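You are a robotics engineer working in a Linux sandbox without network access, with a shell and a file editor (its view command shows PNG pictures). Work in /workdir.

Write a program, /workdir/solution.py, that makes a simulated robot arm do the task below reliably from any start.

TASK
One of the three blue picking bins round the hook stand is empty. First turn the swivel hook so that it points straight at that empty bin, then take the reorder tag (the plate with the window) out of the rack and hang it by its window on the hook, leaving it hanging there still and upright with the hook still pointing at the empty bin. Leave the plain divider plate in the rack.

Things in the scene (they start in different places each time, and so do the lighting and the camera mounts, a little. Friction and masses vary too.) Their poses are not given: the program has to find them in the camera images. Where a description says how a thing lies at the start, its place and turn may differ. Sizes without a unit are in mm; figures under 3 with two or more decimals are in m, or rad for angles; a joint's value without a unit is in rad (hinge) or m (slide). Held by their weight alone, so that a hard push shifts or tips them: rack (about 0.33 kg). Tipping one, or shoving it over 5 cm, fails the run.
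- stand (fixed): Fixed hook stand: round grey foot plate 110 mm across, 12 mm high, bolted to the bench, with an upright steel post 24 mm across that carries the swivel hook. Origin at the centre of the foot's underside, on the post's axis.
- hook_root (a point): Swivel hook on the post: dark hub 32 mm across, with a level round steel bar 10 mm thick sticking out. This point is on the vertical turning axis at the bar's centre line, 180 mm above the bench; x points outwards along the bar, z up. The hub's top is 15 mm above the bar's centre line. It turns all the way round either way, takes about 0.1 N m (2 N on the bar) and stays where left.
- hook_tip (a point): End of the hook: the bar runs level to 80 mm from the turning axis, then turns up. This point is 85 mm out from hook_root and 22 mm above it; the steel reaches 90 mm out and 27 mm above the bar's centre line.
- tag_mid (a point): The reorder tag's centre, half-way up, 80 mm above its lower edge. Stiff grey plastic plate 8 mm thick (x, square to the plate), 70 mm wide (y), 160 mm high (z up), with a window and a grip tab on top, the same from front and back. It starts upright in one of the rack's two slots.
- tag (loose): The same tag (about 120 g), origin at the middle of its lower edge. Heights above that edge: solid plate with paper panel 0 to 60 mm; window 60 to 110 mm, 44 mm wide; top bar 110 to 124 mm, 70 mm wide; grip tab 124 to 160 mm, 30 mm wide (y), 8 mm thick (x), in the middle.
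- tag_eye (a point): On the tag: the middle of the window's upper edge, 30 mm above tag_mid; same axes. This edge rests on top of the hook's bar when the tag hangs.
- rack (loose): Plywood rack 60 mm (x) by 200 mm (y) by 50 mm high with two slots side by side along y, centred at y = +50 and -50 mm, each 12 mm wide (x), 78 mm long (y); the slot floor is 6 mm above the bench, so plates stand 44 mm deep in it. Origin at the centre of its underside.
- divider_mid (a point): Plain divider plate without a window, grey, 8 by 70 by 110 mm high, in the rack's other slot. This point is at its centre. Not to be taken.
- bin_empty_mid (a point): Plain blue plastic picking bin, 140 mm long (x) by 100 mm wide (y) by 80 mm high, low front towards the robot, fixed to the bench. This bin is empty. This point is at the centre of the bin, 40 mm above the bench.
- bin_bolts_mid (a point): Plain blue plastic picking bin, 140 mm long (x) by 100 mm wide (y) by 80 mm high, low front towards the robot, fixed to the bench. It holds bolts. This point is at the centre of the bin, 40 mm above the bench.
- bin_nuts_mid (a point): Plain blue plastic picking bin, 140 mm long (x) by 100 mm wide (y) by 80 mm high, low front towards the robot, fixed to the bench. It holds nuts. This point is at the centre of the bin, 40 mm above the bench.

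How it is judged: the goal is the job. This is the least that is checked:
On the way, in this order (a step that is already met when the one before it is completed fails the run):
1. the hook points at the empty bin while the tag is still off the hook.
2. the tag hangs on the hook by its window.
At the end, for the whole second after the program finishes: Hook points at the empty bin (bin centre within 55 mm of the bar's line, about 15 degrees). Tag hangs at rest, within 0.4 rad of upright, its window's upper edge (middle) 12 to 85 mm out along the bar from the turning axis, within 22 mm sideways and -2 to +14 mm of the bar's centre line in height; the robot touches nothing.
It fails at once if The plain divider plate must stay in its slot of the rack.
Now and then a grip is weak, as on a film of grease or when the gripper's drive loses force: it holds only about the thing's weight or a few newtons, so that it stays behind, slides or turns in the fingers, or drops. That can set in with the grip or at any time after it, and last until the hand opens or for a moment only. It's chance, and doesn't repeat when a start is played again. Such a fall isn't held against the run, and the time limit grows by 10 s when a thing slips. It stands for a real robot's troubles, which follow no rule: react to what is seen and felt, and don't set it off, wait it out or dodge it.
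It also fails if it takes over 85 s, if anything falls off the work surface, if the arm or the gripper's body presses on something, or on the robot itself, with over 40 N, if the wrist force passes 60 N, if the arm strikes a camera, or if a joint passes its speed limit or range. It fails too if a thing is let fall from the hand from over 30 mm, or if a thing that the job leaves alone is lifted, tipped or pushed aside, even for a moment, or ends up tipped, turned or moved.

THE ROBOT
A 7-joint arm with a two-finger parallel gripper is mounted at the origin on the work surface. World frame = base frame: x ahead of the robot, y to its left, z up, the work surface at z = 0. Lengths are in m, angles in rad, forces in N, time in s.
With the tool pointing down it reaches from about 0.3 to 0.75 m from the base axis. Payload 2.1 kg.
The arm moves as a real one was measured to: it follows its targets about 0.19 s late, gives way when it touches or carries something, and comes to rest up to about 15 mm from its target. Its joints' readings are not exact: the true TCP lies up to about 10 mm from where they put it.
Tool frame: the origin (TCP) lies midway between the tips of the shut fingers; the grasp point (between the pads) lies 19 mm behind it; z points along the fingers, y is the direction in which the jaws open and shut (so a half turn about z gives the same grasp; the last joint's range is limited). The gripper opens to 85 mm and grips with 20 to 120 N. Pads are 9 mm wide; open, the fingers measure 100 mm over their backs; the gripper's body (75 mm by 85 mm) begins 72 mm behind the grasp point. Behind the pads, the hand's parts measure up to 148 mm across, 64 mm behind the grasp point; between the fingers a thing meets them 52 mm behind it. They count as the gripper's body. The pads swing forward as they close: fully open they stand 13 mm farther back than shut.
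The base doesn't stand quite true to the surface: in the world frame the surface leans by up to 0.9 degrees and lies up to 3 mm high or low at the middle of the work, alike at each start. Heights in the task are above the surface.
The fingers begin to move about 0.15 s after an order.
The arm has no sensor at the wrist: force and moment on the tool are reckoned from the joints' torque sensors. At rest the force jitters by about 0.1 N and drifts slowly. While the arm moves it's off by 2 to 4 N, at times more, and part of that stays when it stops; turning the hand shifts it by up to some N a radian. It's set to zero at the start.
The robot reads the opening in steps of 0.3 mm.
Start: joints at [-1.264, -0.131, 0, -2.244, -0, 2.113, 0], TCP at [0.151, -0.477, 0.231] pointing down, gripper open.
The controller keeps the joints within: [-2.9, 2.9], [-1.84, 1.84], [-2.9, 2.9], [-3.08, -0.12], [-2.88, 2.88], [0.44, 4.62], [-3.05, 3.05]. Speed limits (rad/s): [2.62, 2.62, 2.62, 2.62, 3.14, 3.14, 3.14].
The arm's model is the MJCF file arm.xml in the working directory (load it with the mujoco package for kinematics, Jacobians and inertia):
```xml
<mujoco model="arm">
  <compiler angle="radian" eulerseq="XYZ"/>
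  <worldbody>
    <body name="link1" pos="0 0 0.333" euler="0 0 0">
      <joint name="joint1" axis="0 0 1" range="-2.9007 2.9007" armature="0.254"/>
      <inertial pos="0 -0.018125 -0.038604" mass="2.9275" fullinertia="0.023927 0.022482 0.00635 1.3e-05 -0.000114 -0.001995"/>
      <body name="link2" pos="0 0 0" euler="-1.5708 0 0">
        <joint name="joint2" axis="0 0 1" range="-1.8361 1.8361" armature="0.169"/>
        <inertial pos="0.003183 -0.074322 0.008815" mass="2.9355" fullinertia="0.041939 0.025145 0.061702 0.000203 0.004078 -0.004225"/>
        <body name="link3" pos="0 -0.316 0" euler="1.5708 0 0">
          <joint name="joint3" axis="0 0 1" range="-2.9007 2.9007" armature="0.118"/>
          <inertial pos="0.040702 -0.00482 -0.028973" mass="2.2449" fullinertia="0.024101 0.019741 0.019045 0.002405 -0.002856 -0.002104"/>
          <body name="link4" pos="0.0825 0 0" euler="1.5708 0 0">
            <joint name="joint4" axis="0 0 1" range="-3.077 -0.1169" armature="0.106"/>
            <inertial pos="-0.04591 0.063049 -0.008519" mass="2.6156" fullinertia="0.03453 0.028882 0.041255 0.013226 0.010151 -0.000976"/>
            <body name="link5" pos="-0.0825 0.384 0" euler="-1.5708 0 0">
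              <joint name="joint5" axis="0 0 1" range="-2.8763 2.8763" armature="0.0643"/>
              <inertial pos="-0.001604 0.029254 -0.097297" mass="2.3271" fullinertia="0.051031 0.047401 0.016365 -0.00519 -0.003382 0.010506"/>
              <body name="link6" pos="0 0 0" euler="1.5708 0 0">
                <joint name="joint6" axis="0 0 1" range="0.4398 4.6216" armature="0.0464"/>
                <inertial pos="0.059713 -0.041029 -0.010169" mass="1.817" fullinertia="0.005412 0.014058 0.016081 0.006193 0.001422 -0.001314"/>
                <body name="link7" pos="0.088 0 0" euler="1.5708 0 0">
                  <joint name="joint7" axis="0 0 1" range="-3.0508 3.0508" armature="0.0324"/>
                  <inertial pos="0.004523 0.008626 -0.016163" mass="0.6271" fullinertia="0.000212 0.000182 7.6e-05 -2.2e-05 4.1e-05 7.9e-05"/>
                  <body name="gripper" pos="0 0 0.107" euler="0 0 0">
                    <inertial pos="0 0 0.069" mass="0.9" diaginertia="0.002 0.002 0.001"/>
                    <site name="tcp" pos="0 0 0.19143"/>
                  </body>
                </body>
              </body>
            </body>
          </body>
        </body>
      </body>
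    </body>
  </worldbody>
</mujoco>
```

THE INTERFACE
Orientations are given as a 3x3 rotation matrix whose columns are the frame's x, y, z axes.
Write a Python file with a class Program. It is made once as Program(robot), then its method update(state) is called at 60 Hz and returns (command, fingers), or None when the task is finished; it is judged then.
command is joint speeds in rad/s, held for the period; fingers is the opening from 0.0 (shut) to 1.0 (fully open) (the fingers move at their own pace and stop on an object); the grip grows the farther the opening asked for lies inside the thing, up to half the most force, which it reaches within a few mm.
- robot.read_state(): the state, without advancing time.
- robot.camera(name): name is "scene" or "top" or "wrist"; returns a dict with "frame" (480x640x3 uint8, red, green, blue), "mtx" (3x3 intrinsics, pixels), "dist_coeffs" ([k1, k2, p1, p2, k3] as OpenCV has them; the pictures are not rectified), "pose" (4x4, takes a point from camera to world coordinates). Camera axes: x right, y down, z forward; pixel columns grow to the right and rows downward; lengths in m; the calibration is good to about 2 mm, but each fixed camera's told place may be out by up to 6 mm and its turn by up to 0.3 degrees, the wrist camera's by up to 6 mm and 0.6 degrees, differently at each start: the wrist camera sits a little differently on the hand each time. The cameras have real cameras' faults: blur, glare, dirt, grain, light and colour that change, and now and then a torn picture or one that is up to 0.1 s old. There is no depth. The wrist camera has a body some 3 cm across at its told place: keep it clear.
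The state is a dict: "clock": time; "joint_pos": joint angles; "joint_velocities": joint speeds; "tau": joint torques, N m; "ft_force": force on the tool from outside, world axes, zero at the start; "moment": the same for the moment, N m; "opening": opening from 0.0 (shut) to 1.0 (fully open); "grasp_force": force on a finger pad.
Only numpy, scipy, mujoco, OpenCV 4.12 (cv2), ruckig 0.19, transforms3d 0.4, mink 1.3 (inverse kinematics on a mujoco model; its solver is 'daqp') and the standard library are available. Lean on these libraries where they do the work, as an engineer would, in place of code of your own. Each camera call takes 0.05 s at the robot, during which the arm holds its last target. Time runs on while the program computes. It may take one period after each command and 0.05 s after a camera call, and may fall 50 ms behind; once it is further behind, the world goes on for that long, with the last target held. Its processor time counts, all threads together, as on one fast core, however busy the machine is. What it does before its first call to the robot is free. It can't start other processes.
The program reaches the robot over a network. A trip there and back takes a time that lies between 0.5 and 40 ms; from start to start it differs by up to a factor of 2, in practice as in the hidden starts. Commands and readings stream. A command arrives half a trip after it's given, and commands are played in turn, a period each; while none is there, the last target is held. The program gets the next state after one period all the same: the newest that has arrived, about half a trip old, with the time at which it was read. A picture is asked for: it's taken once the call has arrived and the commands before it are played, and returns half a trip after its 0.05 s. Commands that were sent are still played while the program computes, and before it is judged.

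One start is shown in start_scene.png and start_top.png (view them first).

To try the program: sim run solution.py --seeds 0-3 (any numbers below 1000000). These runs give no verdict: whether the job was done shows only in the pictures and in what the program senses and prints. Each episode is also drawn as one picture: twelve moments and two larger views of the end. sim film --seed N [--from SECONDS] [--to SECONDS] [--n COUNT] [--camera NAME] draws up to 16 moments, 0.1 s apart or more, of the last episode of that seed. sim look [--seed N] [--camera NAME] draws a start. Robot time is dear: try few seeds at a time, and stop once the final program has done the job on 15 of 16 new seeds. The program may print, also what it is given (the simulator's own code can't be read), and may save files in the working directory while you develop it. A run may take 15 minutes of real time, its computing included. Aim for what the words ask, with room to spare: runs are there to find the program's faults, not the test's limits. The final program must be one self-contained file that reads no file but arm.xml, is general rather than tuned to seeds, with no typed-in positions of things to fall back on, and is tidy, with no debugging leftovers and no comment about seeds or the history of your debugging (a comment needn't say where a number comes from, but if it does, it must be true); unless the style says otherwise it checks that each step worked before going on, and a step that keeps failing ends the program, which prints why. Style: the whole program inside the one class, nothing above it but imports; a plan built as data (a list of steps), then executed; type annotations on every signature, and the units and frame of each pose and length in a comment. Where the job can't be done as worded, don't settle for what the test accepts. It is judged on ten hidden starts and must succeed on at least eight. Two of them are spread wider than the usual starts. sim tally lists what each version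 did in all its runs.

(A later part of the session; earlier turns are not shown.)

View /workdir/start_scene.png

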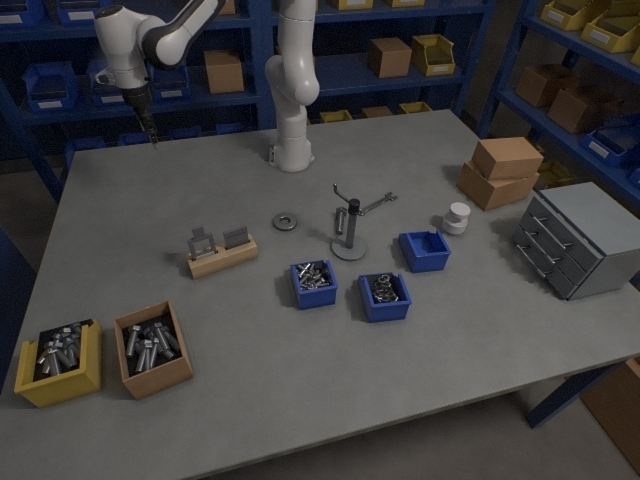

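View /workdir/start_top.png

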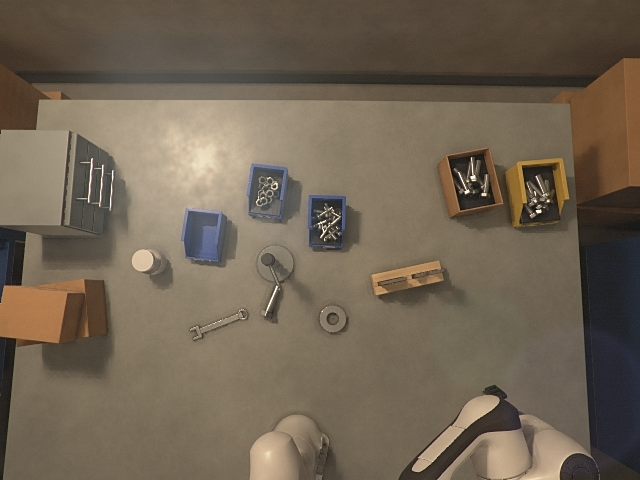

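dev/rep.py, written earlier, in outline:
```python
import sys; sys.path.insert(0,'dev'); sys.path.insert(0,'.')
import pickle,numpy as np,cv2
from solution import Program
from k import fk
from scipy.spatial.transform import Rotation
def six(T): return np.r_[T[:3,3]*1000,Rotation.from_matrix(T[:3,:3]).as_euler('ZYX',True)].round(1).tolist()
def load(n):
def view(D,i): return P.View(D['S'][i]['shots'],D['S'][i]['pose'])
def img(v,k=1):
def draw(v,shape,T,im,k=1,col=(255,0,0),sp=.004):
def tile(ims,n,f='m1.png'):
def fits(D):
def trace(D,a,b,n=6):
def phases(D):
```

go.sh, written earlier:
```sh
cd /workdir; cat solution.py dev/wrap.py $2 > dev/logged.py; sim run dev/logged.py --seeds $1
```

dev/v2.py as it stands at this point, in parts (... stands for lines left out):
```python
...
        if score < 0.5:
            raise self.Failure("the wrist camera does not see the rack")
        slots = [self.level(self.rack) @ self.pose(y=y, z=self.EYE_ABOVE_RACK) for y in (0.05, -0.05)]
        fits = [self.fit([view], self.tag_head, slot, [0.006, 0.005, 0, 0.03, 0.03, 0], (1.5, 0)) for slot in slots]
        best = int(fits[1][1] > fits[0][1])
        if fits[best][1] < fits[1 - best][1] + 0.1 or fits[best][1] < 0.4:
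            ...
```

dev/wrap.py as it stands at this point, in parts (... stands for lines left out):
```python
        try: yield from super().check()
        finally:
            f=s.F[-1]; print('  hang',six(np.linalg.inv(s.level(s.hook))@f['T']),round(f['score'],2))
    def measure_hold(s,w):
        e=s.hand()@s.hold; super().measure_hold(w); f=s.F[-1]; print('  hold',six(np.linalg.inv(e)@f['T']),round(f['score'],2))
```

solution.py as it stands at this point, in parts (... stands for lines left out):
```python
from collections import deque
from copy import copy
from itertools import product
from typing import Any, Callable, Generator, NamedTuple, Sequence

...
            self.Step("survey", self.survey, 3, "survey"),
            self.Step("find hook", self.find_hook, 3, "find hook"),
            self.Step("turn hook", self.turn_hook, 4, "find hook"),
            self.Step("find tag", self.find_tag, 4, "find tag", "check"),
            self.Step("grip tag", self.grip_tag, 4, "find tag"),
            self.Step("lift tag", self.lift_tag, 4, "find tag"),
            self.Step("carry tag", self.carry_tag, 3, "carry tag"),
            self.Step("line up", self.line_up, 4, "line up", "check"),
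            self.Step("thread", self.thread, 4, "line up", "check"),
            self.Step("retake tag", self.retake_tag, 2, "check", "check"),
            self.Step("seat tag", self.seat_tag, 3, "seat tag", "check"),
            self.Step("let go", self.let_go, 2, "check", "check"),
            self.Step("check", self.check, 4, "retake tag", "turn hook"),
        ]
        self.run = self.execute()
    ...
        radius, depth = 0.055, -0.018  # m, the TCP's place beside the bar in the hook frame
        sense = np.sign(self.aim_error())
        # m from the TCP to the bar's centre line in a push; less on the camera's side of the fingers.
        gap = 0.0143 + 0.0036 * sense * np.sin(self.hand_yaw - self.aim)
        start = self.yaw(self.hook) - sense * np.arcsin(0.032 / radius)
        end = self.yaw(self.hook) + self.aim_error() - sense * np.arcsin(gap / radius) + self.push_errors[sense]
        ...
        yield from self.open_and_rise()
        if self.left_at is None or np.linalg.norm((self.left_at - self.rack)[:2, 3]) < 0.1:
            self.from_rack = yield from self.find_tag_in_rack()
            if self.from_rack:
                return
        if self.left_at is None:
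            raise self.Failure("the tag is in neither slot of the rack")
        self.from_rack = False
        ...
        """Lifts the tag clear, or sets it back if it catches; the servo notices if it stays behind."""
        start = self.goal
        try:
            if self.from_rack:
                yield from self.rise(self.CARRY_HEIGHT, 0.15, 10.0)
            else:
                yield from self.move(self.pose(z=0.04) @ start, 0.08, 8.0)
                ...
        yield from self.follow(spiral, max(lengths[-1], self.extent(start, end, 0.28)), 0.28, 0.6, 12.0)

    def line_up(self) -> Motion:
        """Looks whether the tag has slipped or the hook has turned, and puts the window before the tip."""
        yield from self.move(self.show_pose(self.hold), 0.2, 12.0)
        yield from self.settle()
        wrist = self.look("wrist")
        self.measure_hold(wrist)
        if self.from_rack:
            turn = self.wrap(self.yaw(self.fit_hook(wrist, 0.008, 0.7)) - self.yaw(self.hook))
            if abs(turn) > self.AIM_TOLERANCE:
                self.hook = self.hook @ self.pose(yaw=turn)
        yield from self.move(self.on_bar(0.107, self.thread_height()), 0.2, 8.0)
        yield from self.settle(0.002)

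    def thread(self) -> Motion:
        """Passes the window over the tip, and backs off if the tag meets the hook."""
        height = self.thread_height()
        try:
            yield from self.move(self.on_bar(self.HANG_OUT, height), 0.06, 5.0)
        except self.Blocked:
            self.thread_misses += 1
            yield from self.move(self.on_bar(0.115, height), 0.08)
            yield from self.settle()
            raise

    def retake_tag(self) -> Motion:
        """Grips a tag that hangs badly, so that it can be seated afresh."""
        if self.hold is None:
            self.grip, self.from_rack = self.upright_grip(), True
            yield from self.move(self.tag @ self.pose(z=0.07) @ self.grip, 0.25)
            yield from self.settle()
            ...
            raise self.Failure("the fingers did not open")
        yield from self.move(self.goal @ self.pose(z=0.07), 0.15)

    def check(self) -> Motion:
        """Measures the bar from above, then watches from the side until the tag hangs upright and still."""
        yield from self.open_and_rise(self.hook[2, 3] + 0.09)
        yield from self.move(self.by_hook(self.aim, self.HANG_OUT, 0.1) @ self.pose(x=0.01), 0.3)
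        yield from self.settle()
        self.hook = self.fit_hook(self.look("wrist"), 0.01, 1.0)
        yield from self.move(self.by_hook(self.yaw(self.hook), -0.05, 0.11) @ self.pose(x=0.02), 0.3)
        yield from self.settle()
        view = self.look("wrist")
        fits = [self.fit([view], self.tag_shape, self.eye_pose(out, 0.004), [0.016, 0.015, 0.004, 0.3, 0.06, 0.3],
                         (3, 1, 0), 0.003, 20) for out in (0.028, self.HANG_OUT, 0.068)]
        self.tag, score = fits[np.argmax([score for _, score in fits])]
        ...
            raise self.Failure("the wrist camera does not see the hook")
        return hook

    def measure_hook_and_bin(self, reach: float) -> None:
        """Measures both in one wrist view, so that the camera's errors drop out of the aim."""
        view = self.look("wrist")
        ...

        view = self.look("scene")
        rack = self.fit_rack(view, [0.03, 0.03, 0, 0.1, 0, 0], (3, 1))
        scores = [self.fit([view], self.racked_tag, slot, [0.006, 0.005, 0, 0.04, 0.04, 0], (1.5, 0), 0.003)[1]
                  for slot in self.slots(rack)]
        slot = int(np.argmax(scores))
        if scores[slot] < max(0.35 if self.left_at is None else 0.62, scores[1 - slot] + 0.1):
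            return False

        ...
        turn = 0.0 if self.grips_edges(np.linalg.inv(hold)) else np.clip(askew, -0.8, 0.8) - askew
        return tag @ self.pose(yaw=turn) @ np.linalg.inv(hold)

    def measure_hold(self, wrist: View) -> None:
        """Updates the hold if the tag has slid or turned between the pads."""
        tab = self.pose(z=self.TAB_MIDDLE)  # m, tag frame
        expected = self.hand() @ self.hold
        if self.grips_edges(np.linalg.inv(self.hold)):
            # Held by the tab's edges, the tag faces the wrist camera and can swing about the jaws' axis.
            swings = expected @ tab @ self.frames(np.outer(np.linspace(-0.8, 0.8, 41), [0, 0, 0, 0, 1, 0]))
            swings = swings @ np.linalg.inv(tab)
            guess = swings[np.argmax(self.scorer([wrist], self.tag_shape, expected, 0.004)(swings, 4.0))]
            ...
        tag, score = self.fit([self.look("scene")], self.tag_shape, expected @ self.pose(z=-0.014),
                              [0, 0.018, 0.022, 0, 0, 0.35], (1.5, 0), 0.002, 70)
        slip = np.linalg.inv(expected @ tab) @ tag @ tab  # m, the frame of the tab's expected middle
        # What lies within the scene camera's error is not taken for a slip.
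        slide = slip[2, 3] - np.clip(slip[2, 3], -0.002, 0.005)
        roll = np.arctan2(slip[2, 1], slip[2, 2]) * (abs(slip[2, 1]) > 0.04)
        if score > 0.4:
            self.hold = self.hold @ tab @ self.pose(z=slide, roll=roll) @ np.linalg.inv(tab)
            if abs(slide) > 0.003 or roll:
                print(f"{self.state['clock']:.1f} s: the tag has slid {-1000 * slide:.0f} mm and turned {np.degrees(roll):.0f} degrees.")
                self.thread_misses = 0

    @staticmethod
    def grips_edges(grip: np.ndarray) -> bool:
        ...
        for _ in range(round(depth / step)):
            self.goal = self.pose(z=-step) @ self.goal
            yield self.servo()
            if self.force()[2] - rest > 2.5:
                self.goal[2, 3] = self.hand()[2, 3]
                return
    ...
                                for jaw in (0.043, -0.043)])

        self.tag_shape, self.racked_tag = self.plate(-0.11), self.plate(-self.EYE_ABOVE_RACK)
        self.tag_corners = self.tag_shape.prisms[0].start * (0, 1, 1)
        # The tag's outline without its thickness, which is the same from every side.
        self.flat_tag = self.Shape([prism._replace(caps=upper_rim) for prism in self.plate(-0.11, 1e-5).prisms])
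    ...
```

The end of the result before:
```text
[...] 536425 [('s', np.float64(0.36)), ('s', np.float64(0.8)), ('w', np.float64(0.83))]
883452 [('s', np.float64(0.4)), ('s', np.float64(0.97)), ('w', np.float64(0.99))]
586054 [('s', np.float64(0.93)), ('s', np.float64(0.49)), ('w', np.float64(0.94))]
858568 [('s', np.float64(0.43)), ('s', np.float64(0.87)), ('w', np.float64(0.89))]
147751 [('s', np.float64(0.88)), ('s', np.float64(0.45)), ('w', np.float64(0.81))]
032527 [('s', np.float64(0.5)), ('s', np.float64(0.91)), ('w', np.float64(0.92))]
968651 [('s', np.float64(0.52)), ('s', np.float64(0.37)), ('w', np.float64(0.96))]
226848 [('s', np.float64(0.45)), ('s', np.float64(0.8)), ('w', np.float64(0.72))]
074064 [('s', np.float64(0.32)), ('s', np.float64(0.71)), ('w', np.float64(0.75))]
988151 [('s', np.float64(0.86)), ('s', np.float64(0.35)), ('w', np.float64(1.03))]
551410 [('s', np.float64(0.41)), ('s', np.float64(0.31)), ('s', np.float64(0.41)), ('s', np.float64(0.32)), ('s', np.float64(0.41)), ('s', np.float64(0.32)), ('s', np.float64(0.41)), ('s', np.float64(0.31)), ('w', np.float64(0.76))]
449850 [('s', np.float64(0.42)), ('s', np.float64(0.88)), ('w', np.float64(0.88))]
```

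```bash
cd /workdir && cat > dev/slot.py <<'E'
import sys; sys.path.insert(0,'dev')
from rep import *
head=P.plate(-0.0499)
half=[(0.035,0.002),(0.035,0.014),(0.015,0.014),(0.015,0.05)]
rim=half+[(-y,z) for y,z in reversed(half)]
top=P.Shape([P.prism(rim,(-.004,0,0),(.004,0,0),(0,1,0))],[((-.004,-.035,-.066),(.004,.035,.014)),((-.004,-.015,0),(.004,.015,.05)),((-.005,-.036,-.066),(.005,.036,.003))])
ims=[]
for n in '830746 478318 224075 904984 536425 883452 586054 858568 147751 032527 968651 226848 074064 988151 551410 449850'.split():
    D=load(n)
    F=[f for f in D['F'] if f['shape']=='racked_tag' and D['S'][f['ids'][0]]['cam']=='scene'][:2]
    i=F[0]['ids'][0]; v=view(D,i); v.pose=F[0]['poses'][0]
    v0=view(D,2); v0.pose=v.pose
    out=[]
    for sh,vs in ((P.racked_tag,[v]),(top,[v]),(top,[v,v0]),(P.racked_tag,[v,v0])):
        out.append(sorted([round(float(P.fit(vs,sh,f['guess'],[0.006,0.005,0,0.04,0.04,0],(1.5,0),0.003)[1]),2) for f in F])[::-1])
    print(n,out)
    if n in('551410','968651','904984','074064'):
        im=img(v,4);c=(v.project(((F[0]['guess']+F[1]['guess'])/2)[None,:3,3])[0]*4).astype(int)
        a=im[c[1]-160:c[1]+160,c[0]-240:c[0]+240].copy()
        for f in F: draw(v,P.racked_tag,f['T'],im,4)
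        ims+=[a,im[c[1]-160:c[1]+160,c[0]-240:c[0]+240]]
tile(ims,4)
E
OMP_NUM_THREADS=1 timeout 600 python dev/slot.py
```

View /workdir/m1.png

```text
830746 [[0.91, 0.46], [0.78, 0.12], [0.77, 0.12], [0.9, 0.46]]
478318 [[0.83, 0.48], [0.78, 0.11], [0.73, 0.09], [0.81, 0.47]]
224075 [[0.87, 0.44], [0.68, 0.22], [0.68, 0.21], [0.88, 0.45]]
904984 [[0.57, 0.31], [0.57, 0.13], [0.58, 0.14], [0.58, 0.32]]
536425 [[0.8, 0.36], [0.78, 0.1], [0.78, 0.1], [0.8, 0.36]]
883452 [[0.96, 0.39], [0.82, 0.04], [0.82, 0.05], [0.97, 0.4]]
586054 [[0.92, 0.49], [0.79, 0.2], [0.77, 0.17], [0.91, 0.48]]
858568 [[0.87, 0.43], [0.71, 0.08], [0.69, 0.1], [0.84, 0.43]]
147751 [[0.88, 0.45], [0.75, 0.14], [0.75, 0.14], [0.87, 0.45]]
032527 [[0.91, 0.5], [0.82, 0.2], [0.82, 0.23], [0.89, 0.49]]
968651 [[0.52, 0.37], [0.56, 0.07], [0.58, 0.07], [0.55, 0.37]]
226848 [[0.8, 0.45], [0.74, 0.16], [0.74, 0.15], [0.8, 0.45]]
074064 [[0.71, 0.32], [0.68, 0.09], [0.68, 0.1], [0.71, 0.34]]
988151 [[0.86, 0.35], [0.8, 0.12], [0.73, 0.09], [0.82, 0.32]]
551410 [[0.41, 0.31], [0.58, 0.03], [0.61, 0.05], [0.43, 0.32]]
449850 [[0.88, 0.42], [0.77, 0.07], [0.78, 0.03], [0.88, 0.4]]
```

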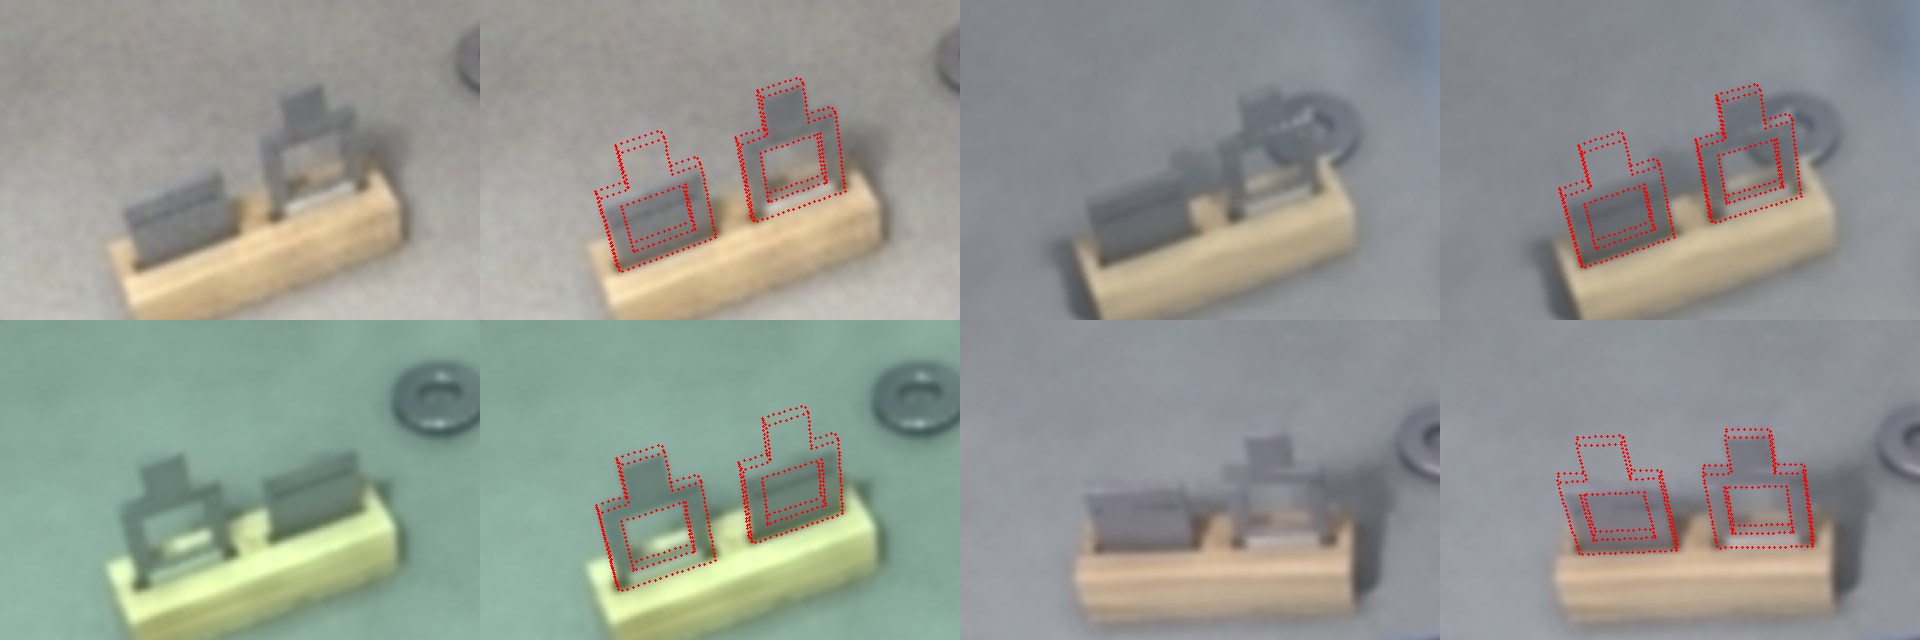

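```bash
cd /workdir && cat > dev/push.py <<'E'
import sys; sys.path.insert(0,'dev')
from rep import *
for n in sys.argv[1:]:
    D=load(n)
    H=[f for f in D['F'] if f['shape']=='stand_and_bar']; B=[f for f in D['F'] if f['shape']=='bin_shape']
    if len(B)<2: continue
    def err(k):
        foot=(H[k]['T']@P.pose(z=-.18))[:3,3]; aim=P.azimuth(P.pose(*-foot)@B[k]['T']); return P.wrap(aim-P.yaw(H[k]['T'])),aim
    e0,_=err(0);e1,aim=err(1);hy=P.yaw(D['S'][H[1]['ids'][0]]['hand']);s=np.sign(e0)
    side=s*np.sin(hy-aim)
    print(n,'aim %.0f e0 %.0f side %+.0f short %.1f deg = %.1f mm'%(np.degrees(aim),np.degrees(e0),side,np.degrees(e1*s),e1*s*55),'binscore %.2f %.2f'%(B[0]['score'],B[1]['score']))
E
OMP_NUM_THREADS=1 timeout 600 python dev/push.py 830746 478318 224075 904984 536425 883452 586054 858568 147751 032527 968651 226848 074064 988151 551410 449850
cat > dev/t7.py <<'E'
import sys; sys.path.insert(0,'dev')
from rep import *
head=P.Shape(P.racked_tag.prisms,[*P.racked_tag.solids,((-.005,-.036,-.067),(.005,.036,.003))])
D=load('460580')
print([(i,s['cam'],round(s['t'],1),s['by']) for i,s in enumerate(D['S'])])
for i,s in enumerate(D['S']):
    if s['cam']=='scene' and s['rack'] is not None:
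        v=view(D,i);P.rack=s['rack']
        try: r=P.fit_rack(v,[0.03,0.03,0,0.1,0,0],(3,1))
        except Exception as e: print(i,e); continue
        print(i,[round(float(P.fit([v],head,g,[0.006,0.005,0,0.04,0.04,0],(1.5,0),0.003)[1]),2) for g in P.slots(r)])
E
OMP_NUM_THREADS=1 timeout 600 python dev/t7.py
```

```text
830746 aim 15 e0 172 side -1 short 1.5 deg = 1.5 mm binscore 0.50 0.51
478318 aim 58 e0 -116 side +1 short 2.8 deg = 2.7 mm binscore 0.56 0.56
224075 aim 4 e0 -132 side -1 short -3.3 deg = -3.1 mm binscore 0.52 0.55
904984 aim 74 e0 -126 side +1 short 2.4 deg = 2.3 mm binscore 0.48 0.51
536425 aim 58 e0 -123 side +1 short 0.5 deg = 0.5 mm binscore 0.49 0.56
883452 aim -47 e0 126 side +1 short 5.9 deg = 5.6 mm binscore 0.53 0.52
586054 aim 69 e0 -81 side +1 short 3.6 deg = 3.4 mm binscore 0.67 0.68
858568 aim 4 e0 -158 side +1 short 1.4 deg = 1.4 mm binscore 0.64 0.65
147751 aim -57 e0 152 side +1 short 6.0 deg = 5.8 mm binscore 0.59 0.65
032527 aim 70 e0 -101 side +1 short 1.8 deg = 1.7 mm binscore 0.58 0.62
968651 aim -57 e0 119 side +1 short 5.2 deg = 5.0 mm binscore 0.61 0.56
226848 aim 71 e0 -108 side +1 short 4.1 deg = 3.9 mm binscore 0.57 0.58
074064 aim 79 e0 -91 side +1 short 2.1 deg = 2.0 mm binscore 0.59 0.61
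988151 aim -55 e0 121 side +1 short 5.6 deg = 5.3 mm binscore 0.62 0.58
551410 aim 70 e0 -61 side +1 short 3.1 deg = 3.0 mm binscore 0.52 0.53
449850 aim -48 e0 100 side +1 short 6.0 deg = 5.8 mm binscore 0.61 0.67
[(0, 'wrist', 0.1, 'survey'), (1, 'top', 0.1, 'survey'), (2, 'scene', 0.1, 'survey'), (3, 'wrist', 3.1, 'find_hook'), (4, 'wrist', 11.2, 'turn_hook'), (5, 'wrist', 13.7, 'find_tag_in_rack'), (6, 'wrist', 15.3, 'find_tag_in_rack'), (7, 'wrist', 21.3, 'find_tag_in_rack'), (8, 'wrist', 22.9, 'find_fallen_tag'), (9, 'wrist', 24.4, 'find_fallen_tag'), (10, 'top', 26.1, 'find_fallen_tag'), (11, 'scene', 26.1, 'find_fallen_tag')]
11 [0.17, 0.12]
```

```bash
cd /workdir && cp solution.py dev/v11.py && cat > dev/ed.py <<'E'
s=open('solution.py').read()
def rep(a,b,n=1):
    global s
    assert s.count(a)==n,(s.count(a),a)
    s=s.replace(a,b)
rep("gap = 0.0143 + 0.0036 * sense","gap = 0.013 + 0.0015 * sense")
rep('''            self.Step("find tag", self.find_tag, 4, "find tag", "check"),''','''            self.Step("find tag", self.find_tag, 4, "find tag", "look at hook"),''')
rep('''            self.Step("line up", self.line_up, 4, "line up", "check"),
            self.Step("thread", self.thread, 4, "line up", "check"),
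            self.Step("retake tag", self.retake_tag, 2, "check", "check"),
            self.Step("seat tag", self.seat_tag, 3, "seat tag", "check"),
            self.Step("let go", self.let_go, 2, "check", "check"),
''','''            self.Step("line up", self.line_up, 4, "line up", "look at hook"),
            self.Step("thread", self.thread, 4, "line up", "look at hook"),
            self.Step("retake tag", self.retake_tag, 2, "look at hook", "look at hook"),
            self.Step("seat tag", self.seat_tag, 3, "seat tag", "look at hook"),
            self.Step("let go", self.let_go, 2, "look at hook"),
            self.Step("look at hook", self.look_at_hook, 3, "look at hook"),
''')
rep('''        """Looks whether the tag has slipped or the hook has turned, and puts the window before the tip."""
        yield from self.move(self.show_pose(self.hold), 0.2, 12.0)
        yield from self.settle()
        wrist = self.look("wrist")
        self.measure_hold(wrist)
        if self.from_rack:
            turn = self.wrap(self.yaw(self.fit_hook(wrist, 0.008, 0.7)) - self.yaw(self.hook))
            if abs(turn) > self.AIM_TOLERANCE:
                self.hook = self.hook @ self.pose(yaw=turn)
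''','''        """Looks whether the tag has slipped, and puts the window before the tip."""
        yield from self.move(self.show_pose(self.hold), 0.2, 12.0)
        yield from self.settle()
        self.measure_hold()
''')
rep('''        """Passes the window over the tip, and backs off if the tag meets the hook."""''','''        """Passes the window over the tip; if the tag meets the hook, backs off and looks how that has turned."""''')
rep('''            yield from self.move(self.on_bar(0.115, height), 0.08)
            yield from self.settle()
            raise
''','''            yield from self.move(self.on_bar(0.115, height), 0.08)
            yield from self.move(self.on_bar(0.13, 0.07), 0.15)
            yield from self.settle()
            turn = self.wrap(self.yaw(self.hook_past_tag(0.008, 0.7)) - self.yaw(self.hook))
            if abs(turn) > self.AIM_TOLERANCE:
                self.hook = self.hook @ self.pose(yaw=turn)
            raise
''')
rep('''        if self.from_rack:
            self.hook = self.fit_hook(self.look("wrist"), 0.006, 0.5)
''','''        self.hook = self.hook_past_tag(0.006, 0.5)
''')
rep('''    def check(self) -> Motion:
        """Measures the bar from above, then watches from the side until the tag hangs upright and still."""
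''','''    def look_at_hook(self) -> Motion:
        """Measures from above where the bar points now."""
''')
rep('''        self.hook = self.fit_hook(self.look("wrist"), 0.01, 1.0)
''','''        self.hook = self.fit_hook(self.look("wrist"), 0.01, 1.0)

    def check(self) -> Motion:
        """Watches from the side until the tag hangs upright and still on a hook that points at the bin."""
''')
rep('''    def measure_hook_and_bin(self''','''    def hook_past_tag(self, reach: float, swing: float) -> np.ndarray:
        """The hook's pose as for fit_hook, or the last one if the hand and the tag it holds are in the way."""
        with suppress(self.Failure):
            if self.from_rack:
                return self.fit_hook(self.look("wrist"), reach, swing)
        return self.hook

    def measure_hook_and_bin(self''')
rep("from copy import copy\n","from contextlib import suppress\nfrom copy import copy\n")
rep('''self.fit([view], self.racked_tag, slot, [0.006''','''self.fit([view], self.tag_head, slot, [0.006''')
rep("if scores[slot] < max(0.35 if self.left_at is None else 0.62, scores[1 - slot] + 0.1):","if scores[slot] < (scores[1 - slot] + 0.08 if self.left_at is None else 0.4):")
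rep('''        self.tag_corners =''','''        # The part of a racked tag that stands higher than the divider.
        self.tag_head = self.racked_tag._replace(solids=[*self.racked_tag.solids, ((-0.005, -0.036, -0.067), (0.005, 0.036, 0.003))])
        self.tag_corners =''')
rep("def measure_hold(self, wrist: View) -> None:","def measure_hold(self) -> None:")
rep('''            swings = expected @ tab @ self.frames''','''            wrist = self.look("wrist")
            swings = expected @ tab @ self.frames''')
rep('''        # What lies within the scene camera's error is not taken for a slip.
        slide = slip[2, 3] - np.clip(slip[2, 3], -0.002, 0.005)
''','''        # The fit reads about 3 mm high, and what lies within its scatter is not taken for a slip.
        slide = (slip[2, 3] - 0.003) * (abs(slip[2, 3] - 0.003) > 0.0045)
''')
rep('''        if score > 0.4:
            self.hold = self.hold @ tab @ self.pose(z=slide, roll=roll) @ np.linalg.inv(tab)
            if abs(slide) > 0.003 or roll:
                print(f"{self.state['clock']:.1f} s: the tag has slid {-1000 * slide:.0f} mm and turned {np.degrees(roll):.0f} degrees.")
                self.thread_misses = 0
''','''        if score > 0.4 and (slide or roll):
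            print(f"{self.state['clock']:.1f} s: the tag has slipped by {1000 * abs(slide):.0f} mm "
                  f"and {np.degrees(abs(roll)):.0f} degrees in the fingers.")
            self.hold = self.hold @ tab @ self.pose(z=slide, roll=roll) @ np.linalg.inv(tab)
            self.thread_misses = 0
''')
rep("- rest > 2.5:","- rest > 4.0:")
open('solution.py','w').write(s)
w=open('dev/wrap.py').read()
w=w.replace("def measure_hold(s,w):","def measure_hold(s):").replace("super().measure_hold(w)","super().measure_hold()")
open('dev/wrap.py','w').write(w)
E
python dev/ed.py && python -c "import solution; solution.Program(None)" && awk 'length>120{print FILENAME": "FNR": "length}' solution.py; bash dev/go.sh 27-29 dev/drop.py
```

```text
solution.py: 201: 122
solution.py: 566: 127
solution.py: 722: 129
solution.py: 942: 123
solution.py: 966: 126
solution.py: 968: 125
solution.py: 975: 133
seed 27: stopped at 85.00 s: out of time (85.0 s, 5.03 s of it while the program computed)
  peaks (forces smoothed over 0.04 s; joint_speed as a share of its limit): {'wrist_N': 4.12, 'joint_speed': 0.7}
  printed:
      WEAK at 16.43 lift_tag/rise/move/follow 40.9
    19.7 s: the tag has slipped by 5 mm and 0 degrees in the fingers.
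      hold [0.0, 3.8, 7.6, -0.0, 0.0, -0.6] 0.46
    dropped after 5.55 thread/move/follow
    22.6 s, thread: the tag has left the fingers.
      hang [82.7, -6.5, 0.4, -24.0, -1.7, -7.7] 0.13
    25.9 s, check: the tag is not on the hook.
      fallen [454.6, -40.7, 41.1, 121.4, -1.0, -90.6]
      grip [0.0, 11.3, 20.7, 90.0, -45.0, 0.0] tilt 46
    49.5 s: the tag has slipped by 11 mm and 0 degrees in the fingers.
      hold [0.0, 13.7, 14.0, -0.0, 0.0, 1.5] 0.57
      touch [47.3, -0.6, 5.8, -0.0, 0.0, 0.2]
      hang [52.3, -10.6, -0.8, 2.2, 1.0, -8.6] 0.33
    62.0 s, check: the tag is not on the hook.
    70.8 s, find tag: the tag has caught on the hook.
      hang [52.7, -10.5, -1.0, 2.6, 1.3, -9.4] 0.34
    74.0 s, check: the tag hangs crooked.
      touch [47.7, -1.2, 11.5, 0.0, -0.1, -0.1]
    data/r_889001.pkl
seed 28: ran (61.08 s, 6.47 s of it while the program computed)
  peaks (forces smoothed over 0.04 s; joint_speed as a share of its limit): {'wrist_N': 3.43, 'joint_speed': 0.58}
  printed:
    11.4 s, turn hook: the hook is 6 degrees off the empty bin.
      WEAK at 26.30 carry_tag/follow 16.2
    dropped after 1.56 carry_tag/follow
    26.8 s, carry tag: the tag has left the fingers.
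      fallen [655.4, -328.3, 3.5, -90.6, 81.6, -86.1]
    34.6 s, find tag: the tag lies where the hand cannot take it.
      fallen [655.5, -328.4, 3.1, -91.6, 81.9, -87.2]
    42.8 s, find tag: the tag lies where the hand cannot take it.
      fallen [655.3, -328.4, 3.4, -89.8, 82.5, -85.3]
    51.1 s, find tag: the tag lies where the hand cannot take it.
      fallen [655.3, -328.4, 3.7, -84.4, 82.5, -80.0]
    59.3 s, find tag: the tag lies where the hand cannot take it.
    Giving up: the step 'find tag' keeps failing.
    data/r_967271.pkl
seed 29: ran (29.62 s, 1.45 s of it while the program computed)
  peaks (forces smoothed over 0.04 s; joint_speed as a share of its limit): {'wrist_N': 4.08, 'joint_speed': 0.57}
  printed:
    19.9 s: the tag has slipped by 5 mm and 0 degrees in the fingers.
      hold [0.0, 4.0, -1.6, 0.0, 0.0, 0.0] 0.66
      WEAK at 23.62 seat_tag/lower_to_touch/lower_to_touch 14.3
    dropped after 6.62 seat_tag/lower_to_touch/lower_to_touch
      touch [48.0, -0.4, 29.3, 0.1, -0.1, 0.1]
    24.1 s, seat tag: the tag has left the fingers.
      hang [49.9, 2.3, 8.5, -2.9, -0.7, -2.7] 0.76
    Done: the tag hangs still, and the hook is -0.2 degrees off the empty bin.
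    data/r_374332.pkl
seed 27 drawn, picture: /workdir/pics/film_50_27.png
seed 28 drawn, picture: /workdir/pics/film_50_28.png
seed 29 drawn, picture: /workdir/pics/film_50_29.png
3 run
```

View /workdir/pics/film_50_27.png

View /workdir/pics/film_50_28.png

```bash
cd /workdir && OMP_NUM_THREADS=1 timeout 300 python dev/rep.py 889001 | cut -c1-170
```

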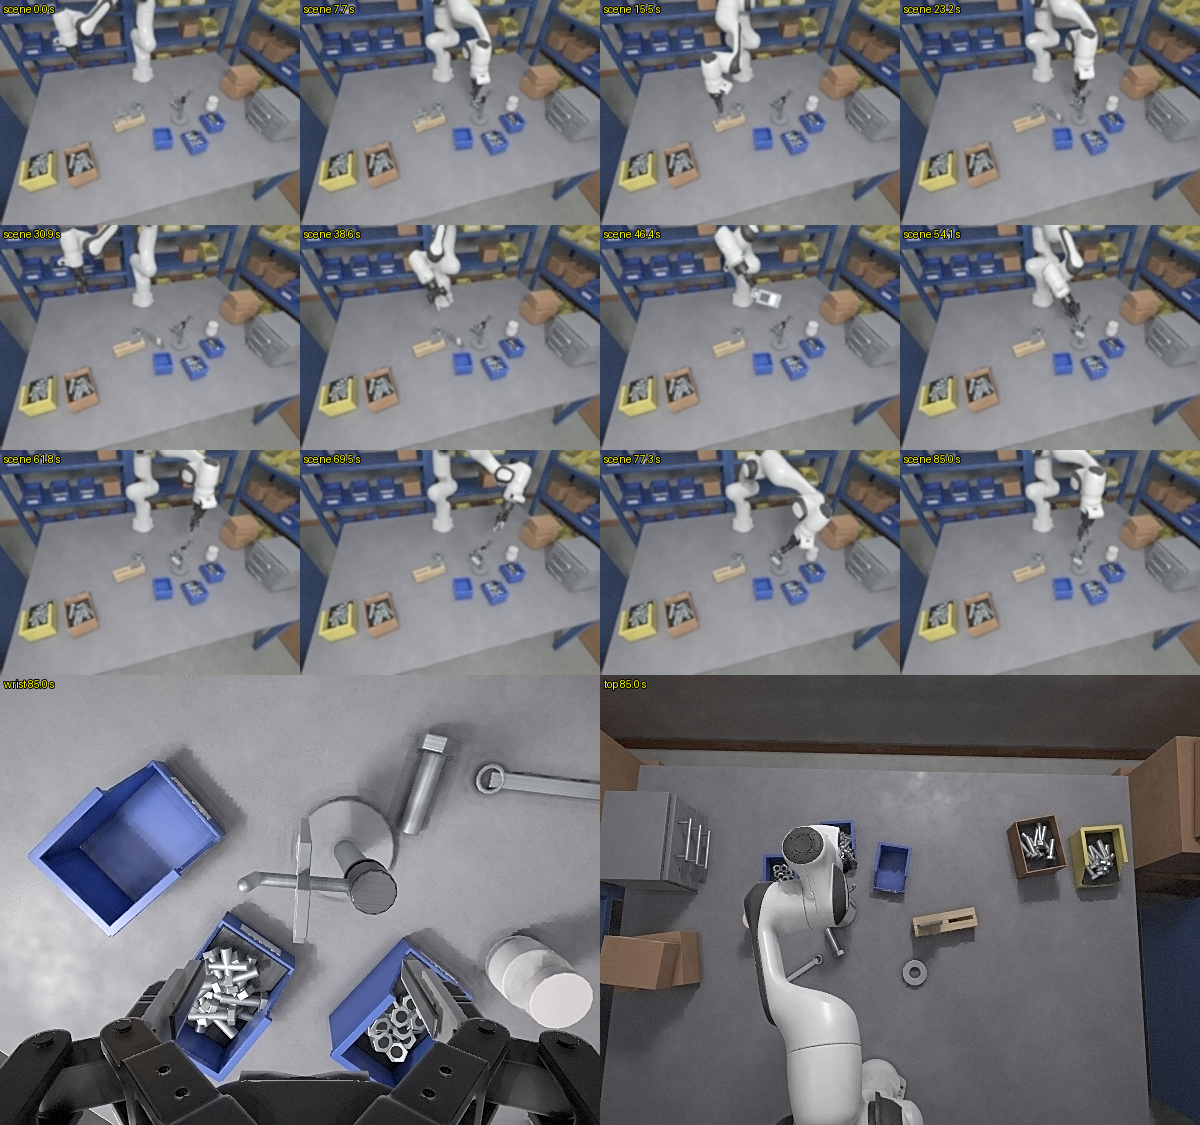

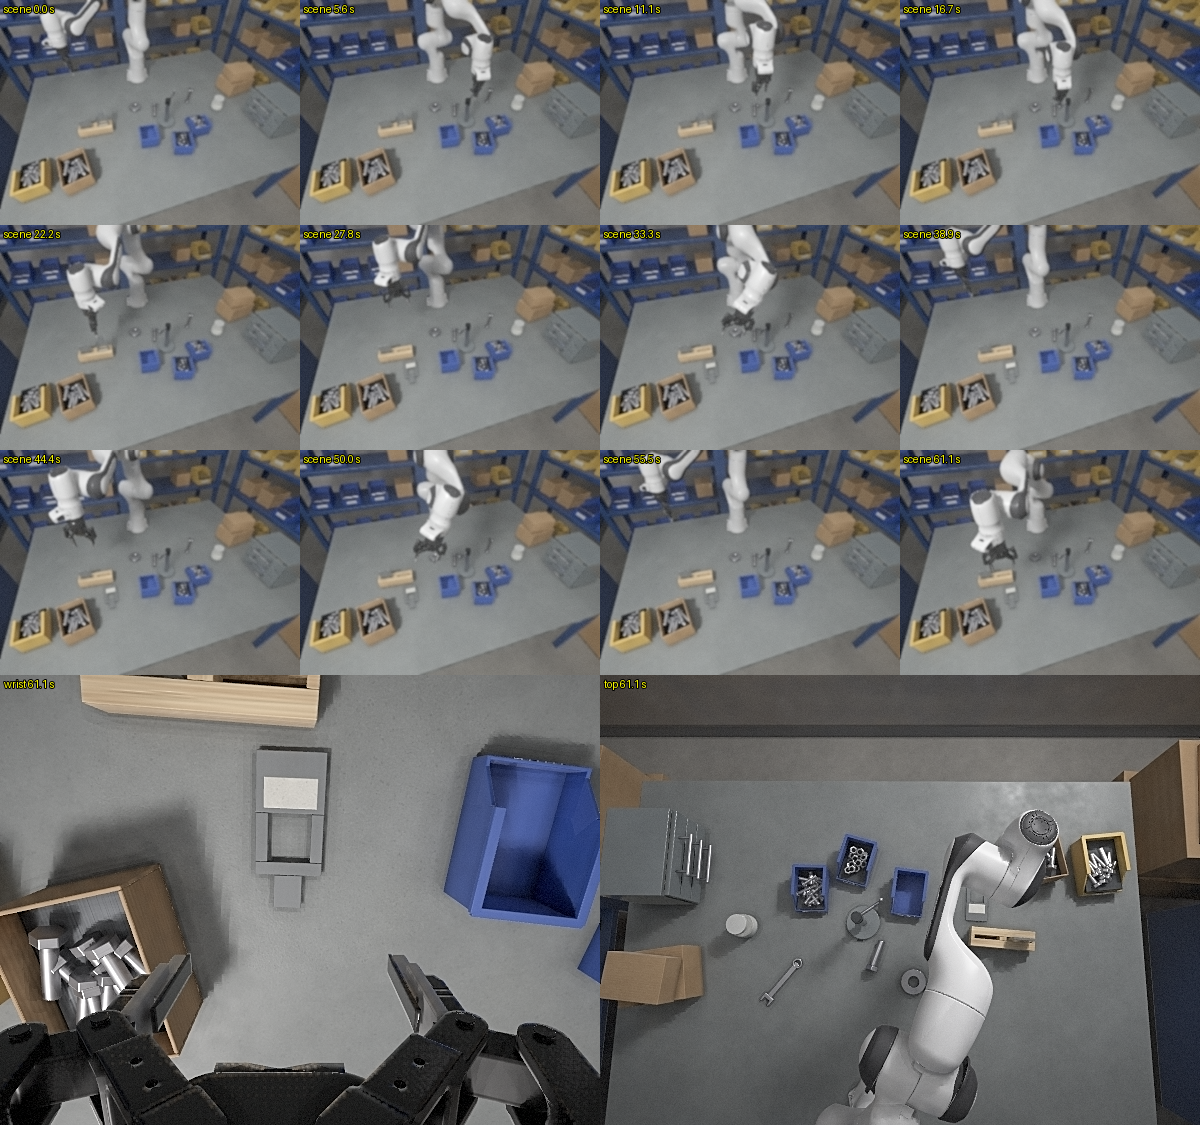

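```text
0.1 calibrate_wrist_camera pads [0] [-1.0, 4.1, -1.5, 0.0, 0.0, 0.0] 1.10
0.1 calibrate_wrist_camera pads [0] [-1.0, 4.0, -1.5, 0.0, 0.0, 0.0] 1.10
0.1 fit_rack rack_silhouette [1] [506.1, -207.9, 50.0, 10.8, 0.0, 0.0] 0.68
0.1 fit_rack rack_shape [1] [506.8, -209.7, 50.0, 11.6, 0.0, 0.0] 1.37
0.1 find_stand stand [1, 2] [540.7, 134.1, 180.0, 0.0, 0.0, 0.0] 0.62
0.1 find_stand stand [1] [539.0, 130.6, 180.0, 0.0, -0.1, 0.2] 1.00
0.1 find_stand stand [2] [546.5, 132.5, 180.0, 0.0, 1.1, 0.9] 0.93
3.6 fit_hook stand [3] [542.8, 129.7, 180.0, 0.0, -0.3, 0.0] 0.58
3.6 fit_hook stand_and_bar [3] [542.3, 128.8, 183.0, -144.6, 0.5, 0.1] 1.04
3.6 measure_hook_and_bin bin_shape [3] [670.4, -35.8, 3.0, -11.1, 0.0, 0.0] 0.58
10.6 fit_hook stand [4] [543.2, 129.0, 183.0, -144.6, -0.2, 0.3] 0.64
10.6 fit_hook stand_and_bar [4] [542.9, 129.0, 182.7, -55.2, -0.2, 0.4] 1.05
10.6 measure_hook_and_bin bin_shape [4] [671.7, -36.5, 2.7, -8.8, 0.0, 0.0] 0.60
10.6 fit_rack rack_silhouette [5] [508.4, -208.6, 50.0, 9.7, 0.0, 0.0] 0.75
10.6 fit_rack rack_shape [5] [506.3, -207.1, 50.0, 10.4, 0.0, 0.0] 0.98
10.6 find_tag_in_rack tag_head [5] [493.6, -162.0, 115.9, 12.2, -2.6, 0.0] 0.14
10.6 find_tag_in_rack tag_head [5] [515.1, -256.6, 115.9, 13.2, -3.0, -0.0] 0.56
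13.0 fit_rack rack_silhouette [6] [504.9, -219.8, 53.8, 9.5, 0.0, 0.0] 0.74
13.0 fit_rack rack_shape [6] [504.9, -218.0, 49.9, 10.1, 0.0, 0.0] 1.27
14.2 fit_rack rack_silhouette [7] [505.1, -219.1, 52.9, 9.8, 0.0, 0.0] 0.69
14.2 fit_rack rack_shape [7] [505.1, -217.1, 49.0, 10.1, 0.0, 0.0] 1.25
14.2 find_tag_in_rack racked_tag [7] [514.8, -264.2, 115.0, 10.6, -0.6, -0.0] 1.02
19.7 measure_hold tag_shape [8] [620.9, 24.7, 259.2, -55.0, -0.2, -0.2] 0.46
24.4 fit_hook stand [9] [543.5, 129.1, 182.7, -55.2, -0.3, -0.3] 0.59
24.4 fit_hook stand_and_bar [9] [543.0, 128.4, 182.7, -55.2, -0.0, 0.4] 1.03
25.9 check tag_shape [10] [557.7, 79.5, 185.8, -48.1, 3.8, -16.9] 0.10
25.9 check tag_shape [10] [564.2, 80.6, 188.0, -76.3, 3.3, -12.1] 0.10
25.9 check tag_shape [10] [585.0, 56.8, 183.1, -79.1, -1.7, -7.7] 0.13
34.4 find_fallen_tag tag_shape [13, 14] [454.6, -40.7, 41.1, 121.4, -1.0, -90.6] 0.78
34.4 find_fallen_tag tag_shape [13, 14] [458.1, -42.7, 34.3, 118.4, -2.4, -85.6] 0.56
34.4 find_fallen_tag tag_shape [13, 14] [454.6, -40.8, 40.9, 121.5, -0.9, -90.8] 0.78
34.4 find_fallen_tag tag_shape [13, 14] [457.4, -41.4, 35.6, 117.7, -3.8, -84.7] 0.51
49.5 measure_hold tag_shape [15] [628.9, 30.2, 264.8, -54.9, 0.2, 1.4] 0.57
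60.6 fit_hook stand [16] [543.2, 129.1, 182.7, -55.2, -0.1, 0.1] 0.56
60.6 fit_hook stand_and_bar [16] [543.0, 128.6, 182.7, -55.1, -0.1, 0.4] 0.93
62.0 check tag_shape [17] [553.8, 89.5, 183.2, -52.0, -3.7, -9.7] 0.35
62.0 check tag_shape [17] [554.1, 89.4, 182.0, -52.0, -3.8, -9.7] 0.35
62.0 check tag_shape [17] [564.2, 79.7, 181.9, -52.9, 1.0, -8.6] 0.33
70.8 find_fallen_tag tag_shape [20, 21] [587.7, 100.1, 176.6, -55.0, 0.3, -22.8] 0.73
70.8 find_fallen_tag tag_shape [20, 21] [587.8, 100.2, 176.6, -55.0, 0.4, -22.8] 0.74
72.5 fit_hook stand [22] [543.4, 129.0, 182.7, -55.1, -0.0, 0.1] 0.56
72.5 fit_hook stand_and_bar [22] [543.1, 128.7, 182.7, -55.2, -0.2, 0.4] 0.95
74.0 check tag_shape [23] [554.6, 89.7, 182.5, -53.3, -3.9, -15.1] 0.35
74.0 check tag_shape [23] [583.3, 99.2, 187.3, -56.3, -1.0, -23.8] 0.63
74.0 check tag_shape [23] [564.5, 79.4, 181.7, -52.7, 1.3, -9.4] 0.34
80.4 fit_hook stand [24] [542.7, 129.4, 182.7, -55.2, -0.3, 0.2] 0.61
80.4 fit_hook stand_and_bar [24] [542.5, 129.1, 182.7, -53.3, -0.1, 0.4] 0.96
0.00 survey/pause [0. 0. 0.] [0. 0. 0.]
0.05 find_hook/move/follow [-0.  0. -0.] [ 0. -0.  0.]
3.17 find_hook/settle [-6.8 -4.7 -4.1] [-4.   7.2 -0.8]
3.58 turn_hook/move/follow [ 0.2  0.6 -1.5] [-5.5  6.  -1.4]
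4.66 turn_hook/settle [11.5  1.6  5. ] [-4.4  7.7  0.6]
5.03 turn_hook/move/follow [-1.2 -0.6 -0.4] [-3.8  6.2  0.6]
6.04 turn_hook/follow [-1.2 -0.6  3.3] [-3.7  7.1  0.7]
8.29 turn_hook/settle [-4.7 -0.4 -1.3] [-7.7  6.1  1. ]
8.51 turn_hook/move/follow [-3.  -0.1 -1.4] [-7.6  5.   0.8]
8.94 turn_hook/rise/move/follow [ 7.6  2.8 -1.5] [-6.3  4.6  0.4]
9.64 turn_hook/move/follow [ 3.  -0.  -8.3] [-3.7  4.3  1.8]
10.22 turn_hook/settle [-7.5 -2.3 -4.6] [-5.2  5.4  0. ]
10.64 find_tag/find_tag_in_rack/move/follow [ 1.2 -0.7 -0.5] [-6.4  4.9 -1.3]
12.57 find_tag/find_tag_in_rack/settle [-4.2 11.7 -0.3] [-7.9  3.  -0.1]
12.96 find_tag/find_tag_in_rack/move/follow [-1.5 -1.2 -1.1] [-7.4  5.4 -0.6]
13.82 find_tag/find_tag_in_rack/settle [-0.7  3.1  6.3] [-7.1  5.1 -0.5]
14.15 grip_tag/move/follow [ 0.2  0.  -0.6] [-6.8  5.  -0.2]
15.42 grip_tag/settle [-1.1 -0.1  3.8] [-8.6  4.  -0.8]
15.78 grip_tag/pause [-0.8  0.5  0.8] [-8.8  3.4  0. ]
16.33 lift_tag/rise/move/follow [0.1 0.2 1. ] [-9.   2.9  0. ]
17.67 carry_tag/follow [ 2.2 -0.9 -7.6] [-7.9  3.8 -2. ]
19.37 line_up/move/follow [-6.7 -3.1 -4.5] [-4.7  7.4 -2. ]
19.45 line_up/settle [-2.9 -0.4 -4.3] [-4.9  6.8 -2.6]
19.73 line_up/move/follow [ 0.6  0.3 -1.1] [-5.4  7.4 -2.2]
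20.62 line_up/settle [ 3.9 -2.4  6.4] [-4.2  7.  -1. ]
21.82 thread/move/follow [ 1.8  0.3 -0.7] [-4.5  6.2 -0.7]
22.55 look_at_hook/open_and_rise/pause [ 8.6 -9.1  0.5] [-3.9  4.6 -0. ]
22.85 look_at_hook/open_and_rise/rise/move/follow [ 1.8 -0.7  1.5] [-4.1  5.7 -0.8]
23.47 look_at_hook/move/follow [ 0.9 -0.5 -7.2] [-3.6  8.6  0.8]
23.98 look_at_hook/settle [ 2.4 -5.5 -3.5] [-4.5  6.4  0.2]
24.45 check/check/move/follow [1.1 0.9 0. ] [-4.9  6.2  0.1]
25.51 check/check/settle [ 5.9 -6.1  0.1] [-4.3  7.1  1.2]
25.88 find_tag/find_fallen_tag/move/follow [ 0.2 -0.4 -0.4] [-3.4  5.1  1.1]
28.42 find_tag/find_fallen_tag/settle [-0.8  8.7 -2.1] [-1.7  0.7 -0.6]
28.97 find_tag/find_fallen_tag/move/follow [-1.4  1.2  0.4] [-0.9  1.1 -0.1]
32.31 find_tag/find_fallen_tag/settle [-3.1 -7.7 -5.9] [-3.   4.  -3.1]
32.73 find_tag/find_fallen_tag/move/follow [ 0.   1.4 -1.1] [-4.5  4.2 -2.1]
34.08 find_tag/find_fallen_tag/settle [-3.7 -0.2 -1.7] [-5.5  4.9  1. ]
34.42 find_tag/find_fallen_tag/move/follow [-0.5 -0.5  0.5] [-5.3  5.7  0.1]
39.28 find_tag/find_fallen_tag/settle [-0.6  2.8 12.8] [-3.8 -1.3 -0.2]
39.60 grip_tag/move/follow [ 1.1  1.4 -0.2] [-5.2 -1.4 -0.6]
40.58 grip_tag/settle [-2.6  0.2  4.7] [-3.6 -0.1 -0.2]
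41.92 grip_tag/pause [0.6 0.3 1.9] [-4.1  0.5 -0.7]
42.47 lift_tag/move/follow [0.7 0.2 1.8] [-4.1  0.4  0.5]
45.27 carry_tag/move/follow [ 2.2  1.4 -8.8] [-3.7 -1.7 -3.5]
48.32 line_up/move/follow [-5.9 -0.  -1.7] [-3.3  7.3  1.3]
49.22 line_up/settle [-0.8  0.7  3.8] [-4.3  5.2  1. ]
49.47 line_up/move/follow [ 0.3  0.7 -1.8] [-4.9  6.1  1.8]
50.40 line_up/settle [ 1.5 -1.8  5.2] [-4.5  7.   2.3]
51.73 thread/move/follow [-0.2  0.4 -2.5] [-5.3  6.5  3. ]
53.10 seat_tag/move/follow [ 3.6 -2.1 -1. ] [-3.2  4.8  1. ]
53.22 seat_tag/settle [ 2.4 -1.  -0.3] [-3.1  4.6  0.8]
53.45 seat_tag/move/follow [ 1.2 -0.3 -0.5] [-2.8  4.6  0.1]
53.57 seat_tag/lower_to_touch/lower_to_touch [ 1.2 -0.4 -0.2] [-3.   4.7  0.2]
55.48 seat_tag/settle [-0.9  0.2  0. ] [-4.5  6.3  5. ]
55.63 let_go [-0.3  0.3  0.2] [-3.9  6.2  2.9]
56.30 let_go/pause [0.4 0.3 1. ] [-4.   6.   3.6]
56.70 let_go/move/follow [0.5 0.3 1.1] [-4.   5.8  3.8]
57.55 look_at_hook/open_and_rise/pause [ 9.   1.5 -0.5] [-3.4  7.2  2.1]
57.85 look_at_hook/open_and_rise/move/follow [2.  0.2 1.7] [-3.1  7.   2.3]
58.57 look_at_hook/move/follow [ 9.9  2.4 -2.2] [-3.8  5.2  2.5]
60.15 look_at_hook/settle [-1.6 -0.3 -0.7] [-4.6  6.3  2. ]
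60.57 check/check/move/follow [2.4 1.6 1.7] [-4.5  5.4  0.7]
61.61 check/check/settle [ 8.1 -4.4  1.6] [-3.6  5.6 -0.9]
61.99 find_tag/find_fallen_tag/move/follow [1.6 1.5 0.6] [-4.1  4.5 -0.8]
64.53 find_tag/find_fallen_tag/settle [-0.3  6.8 -1.2] [-0.9 -0.1 -0.9]
65.09 find_tag/find_fallen_tag/move/follow [-0.9 -0.6  1.3] [0.1 0.7 0.1]
68.63 find_tag/find_fallen_tag/settle [-6.8 -4.3 -2.5] [-2.6  5.4 -0.7]
69.12 find_tag/find_fallen_tag/move/follow [-0.6  1.7 -0. ] [-2.7  4.5 -2.1]
70.47 find_tag/find_fallen_tag/settle [-2.7 -1.1 -0.8] [-5.   5.3  1.2]
70.81 look_at_hook/open_and_rise/rise/move/follow [ 0.2 -0.5  0.4] [-4.7  5.8  0.4]
71.66 look_at_hook/move/follow [ 3.4 -0.2 -6. ] [-4.1  6.9  0.5]
72.08 look_at_hook/settle [ 5.6  2.  -4.3] [-4.5  7.   0.3]
72.53 check/check/move/follow [ 2.3 -0.6 -0. ] [-3.1  7.3  0.3]
73.58 check/check/settle [ 6.1 -4.4 -0.3] [-4.1  6.8  0.7]
73.98 retake_tag/move/follow [ 0.5  1.1 -0. ] [-3.3  5.5  1.6]
75.42 retake_tag/settle [-12.1   2.  -15.9] [-4.6  5.6 -2.6]
76.03 retake_tag/grip_tag/move/follow [-3.2 -0.9 -1. ] [-5.2  4.7 -0.2]
77.12 retake_tag/grip_tag/settle [3.7 2.7 4.1] [-3.4  4.5 -1.1]
78.45 retake_tag/grip_tag/pause [1.9 0.6 1.1] [-3.9  5.5 -1.2]
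79.00 seat_tag/move/follow [ 2.1 -0.1  1.3] [-4.   5.8 -0.5]
79.98 seat_tag/settle [-0.3 -0.6  0.4] [-5.5  5.6 -2.6]
80.38 seat_tag/move/follow [-1.6 -1.1 -1.7] [-4.7  7.1 -2.5]
80.95 seat_tag/lower_to_touch/lower_to_touch [-2.4 -2.  -1.4] [-4.4  6.8 -2.4]
81.92 seat_tag/settle [-1.1 -0.4  0. ] [-5.7  6.7  2.6]
82.12 let_go [-0.7 -0.2  0.4] [-4.   6.6 -2.3]
82.78 let_go/pause [-0.8 -0.1  0.2] [-3.9  6.5 -0.6]
```

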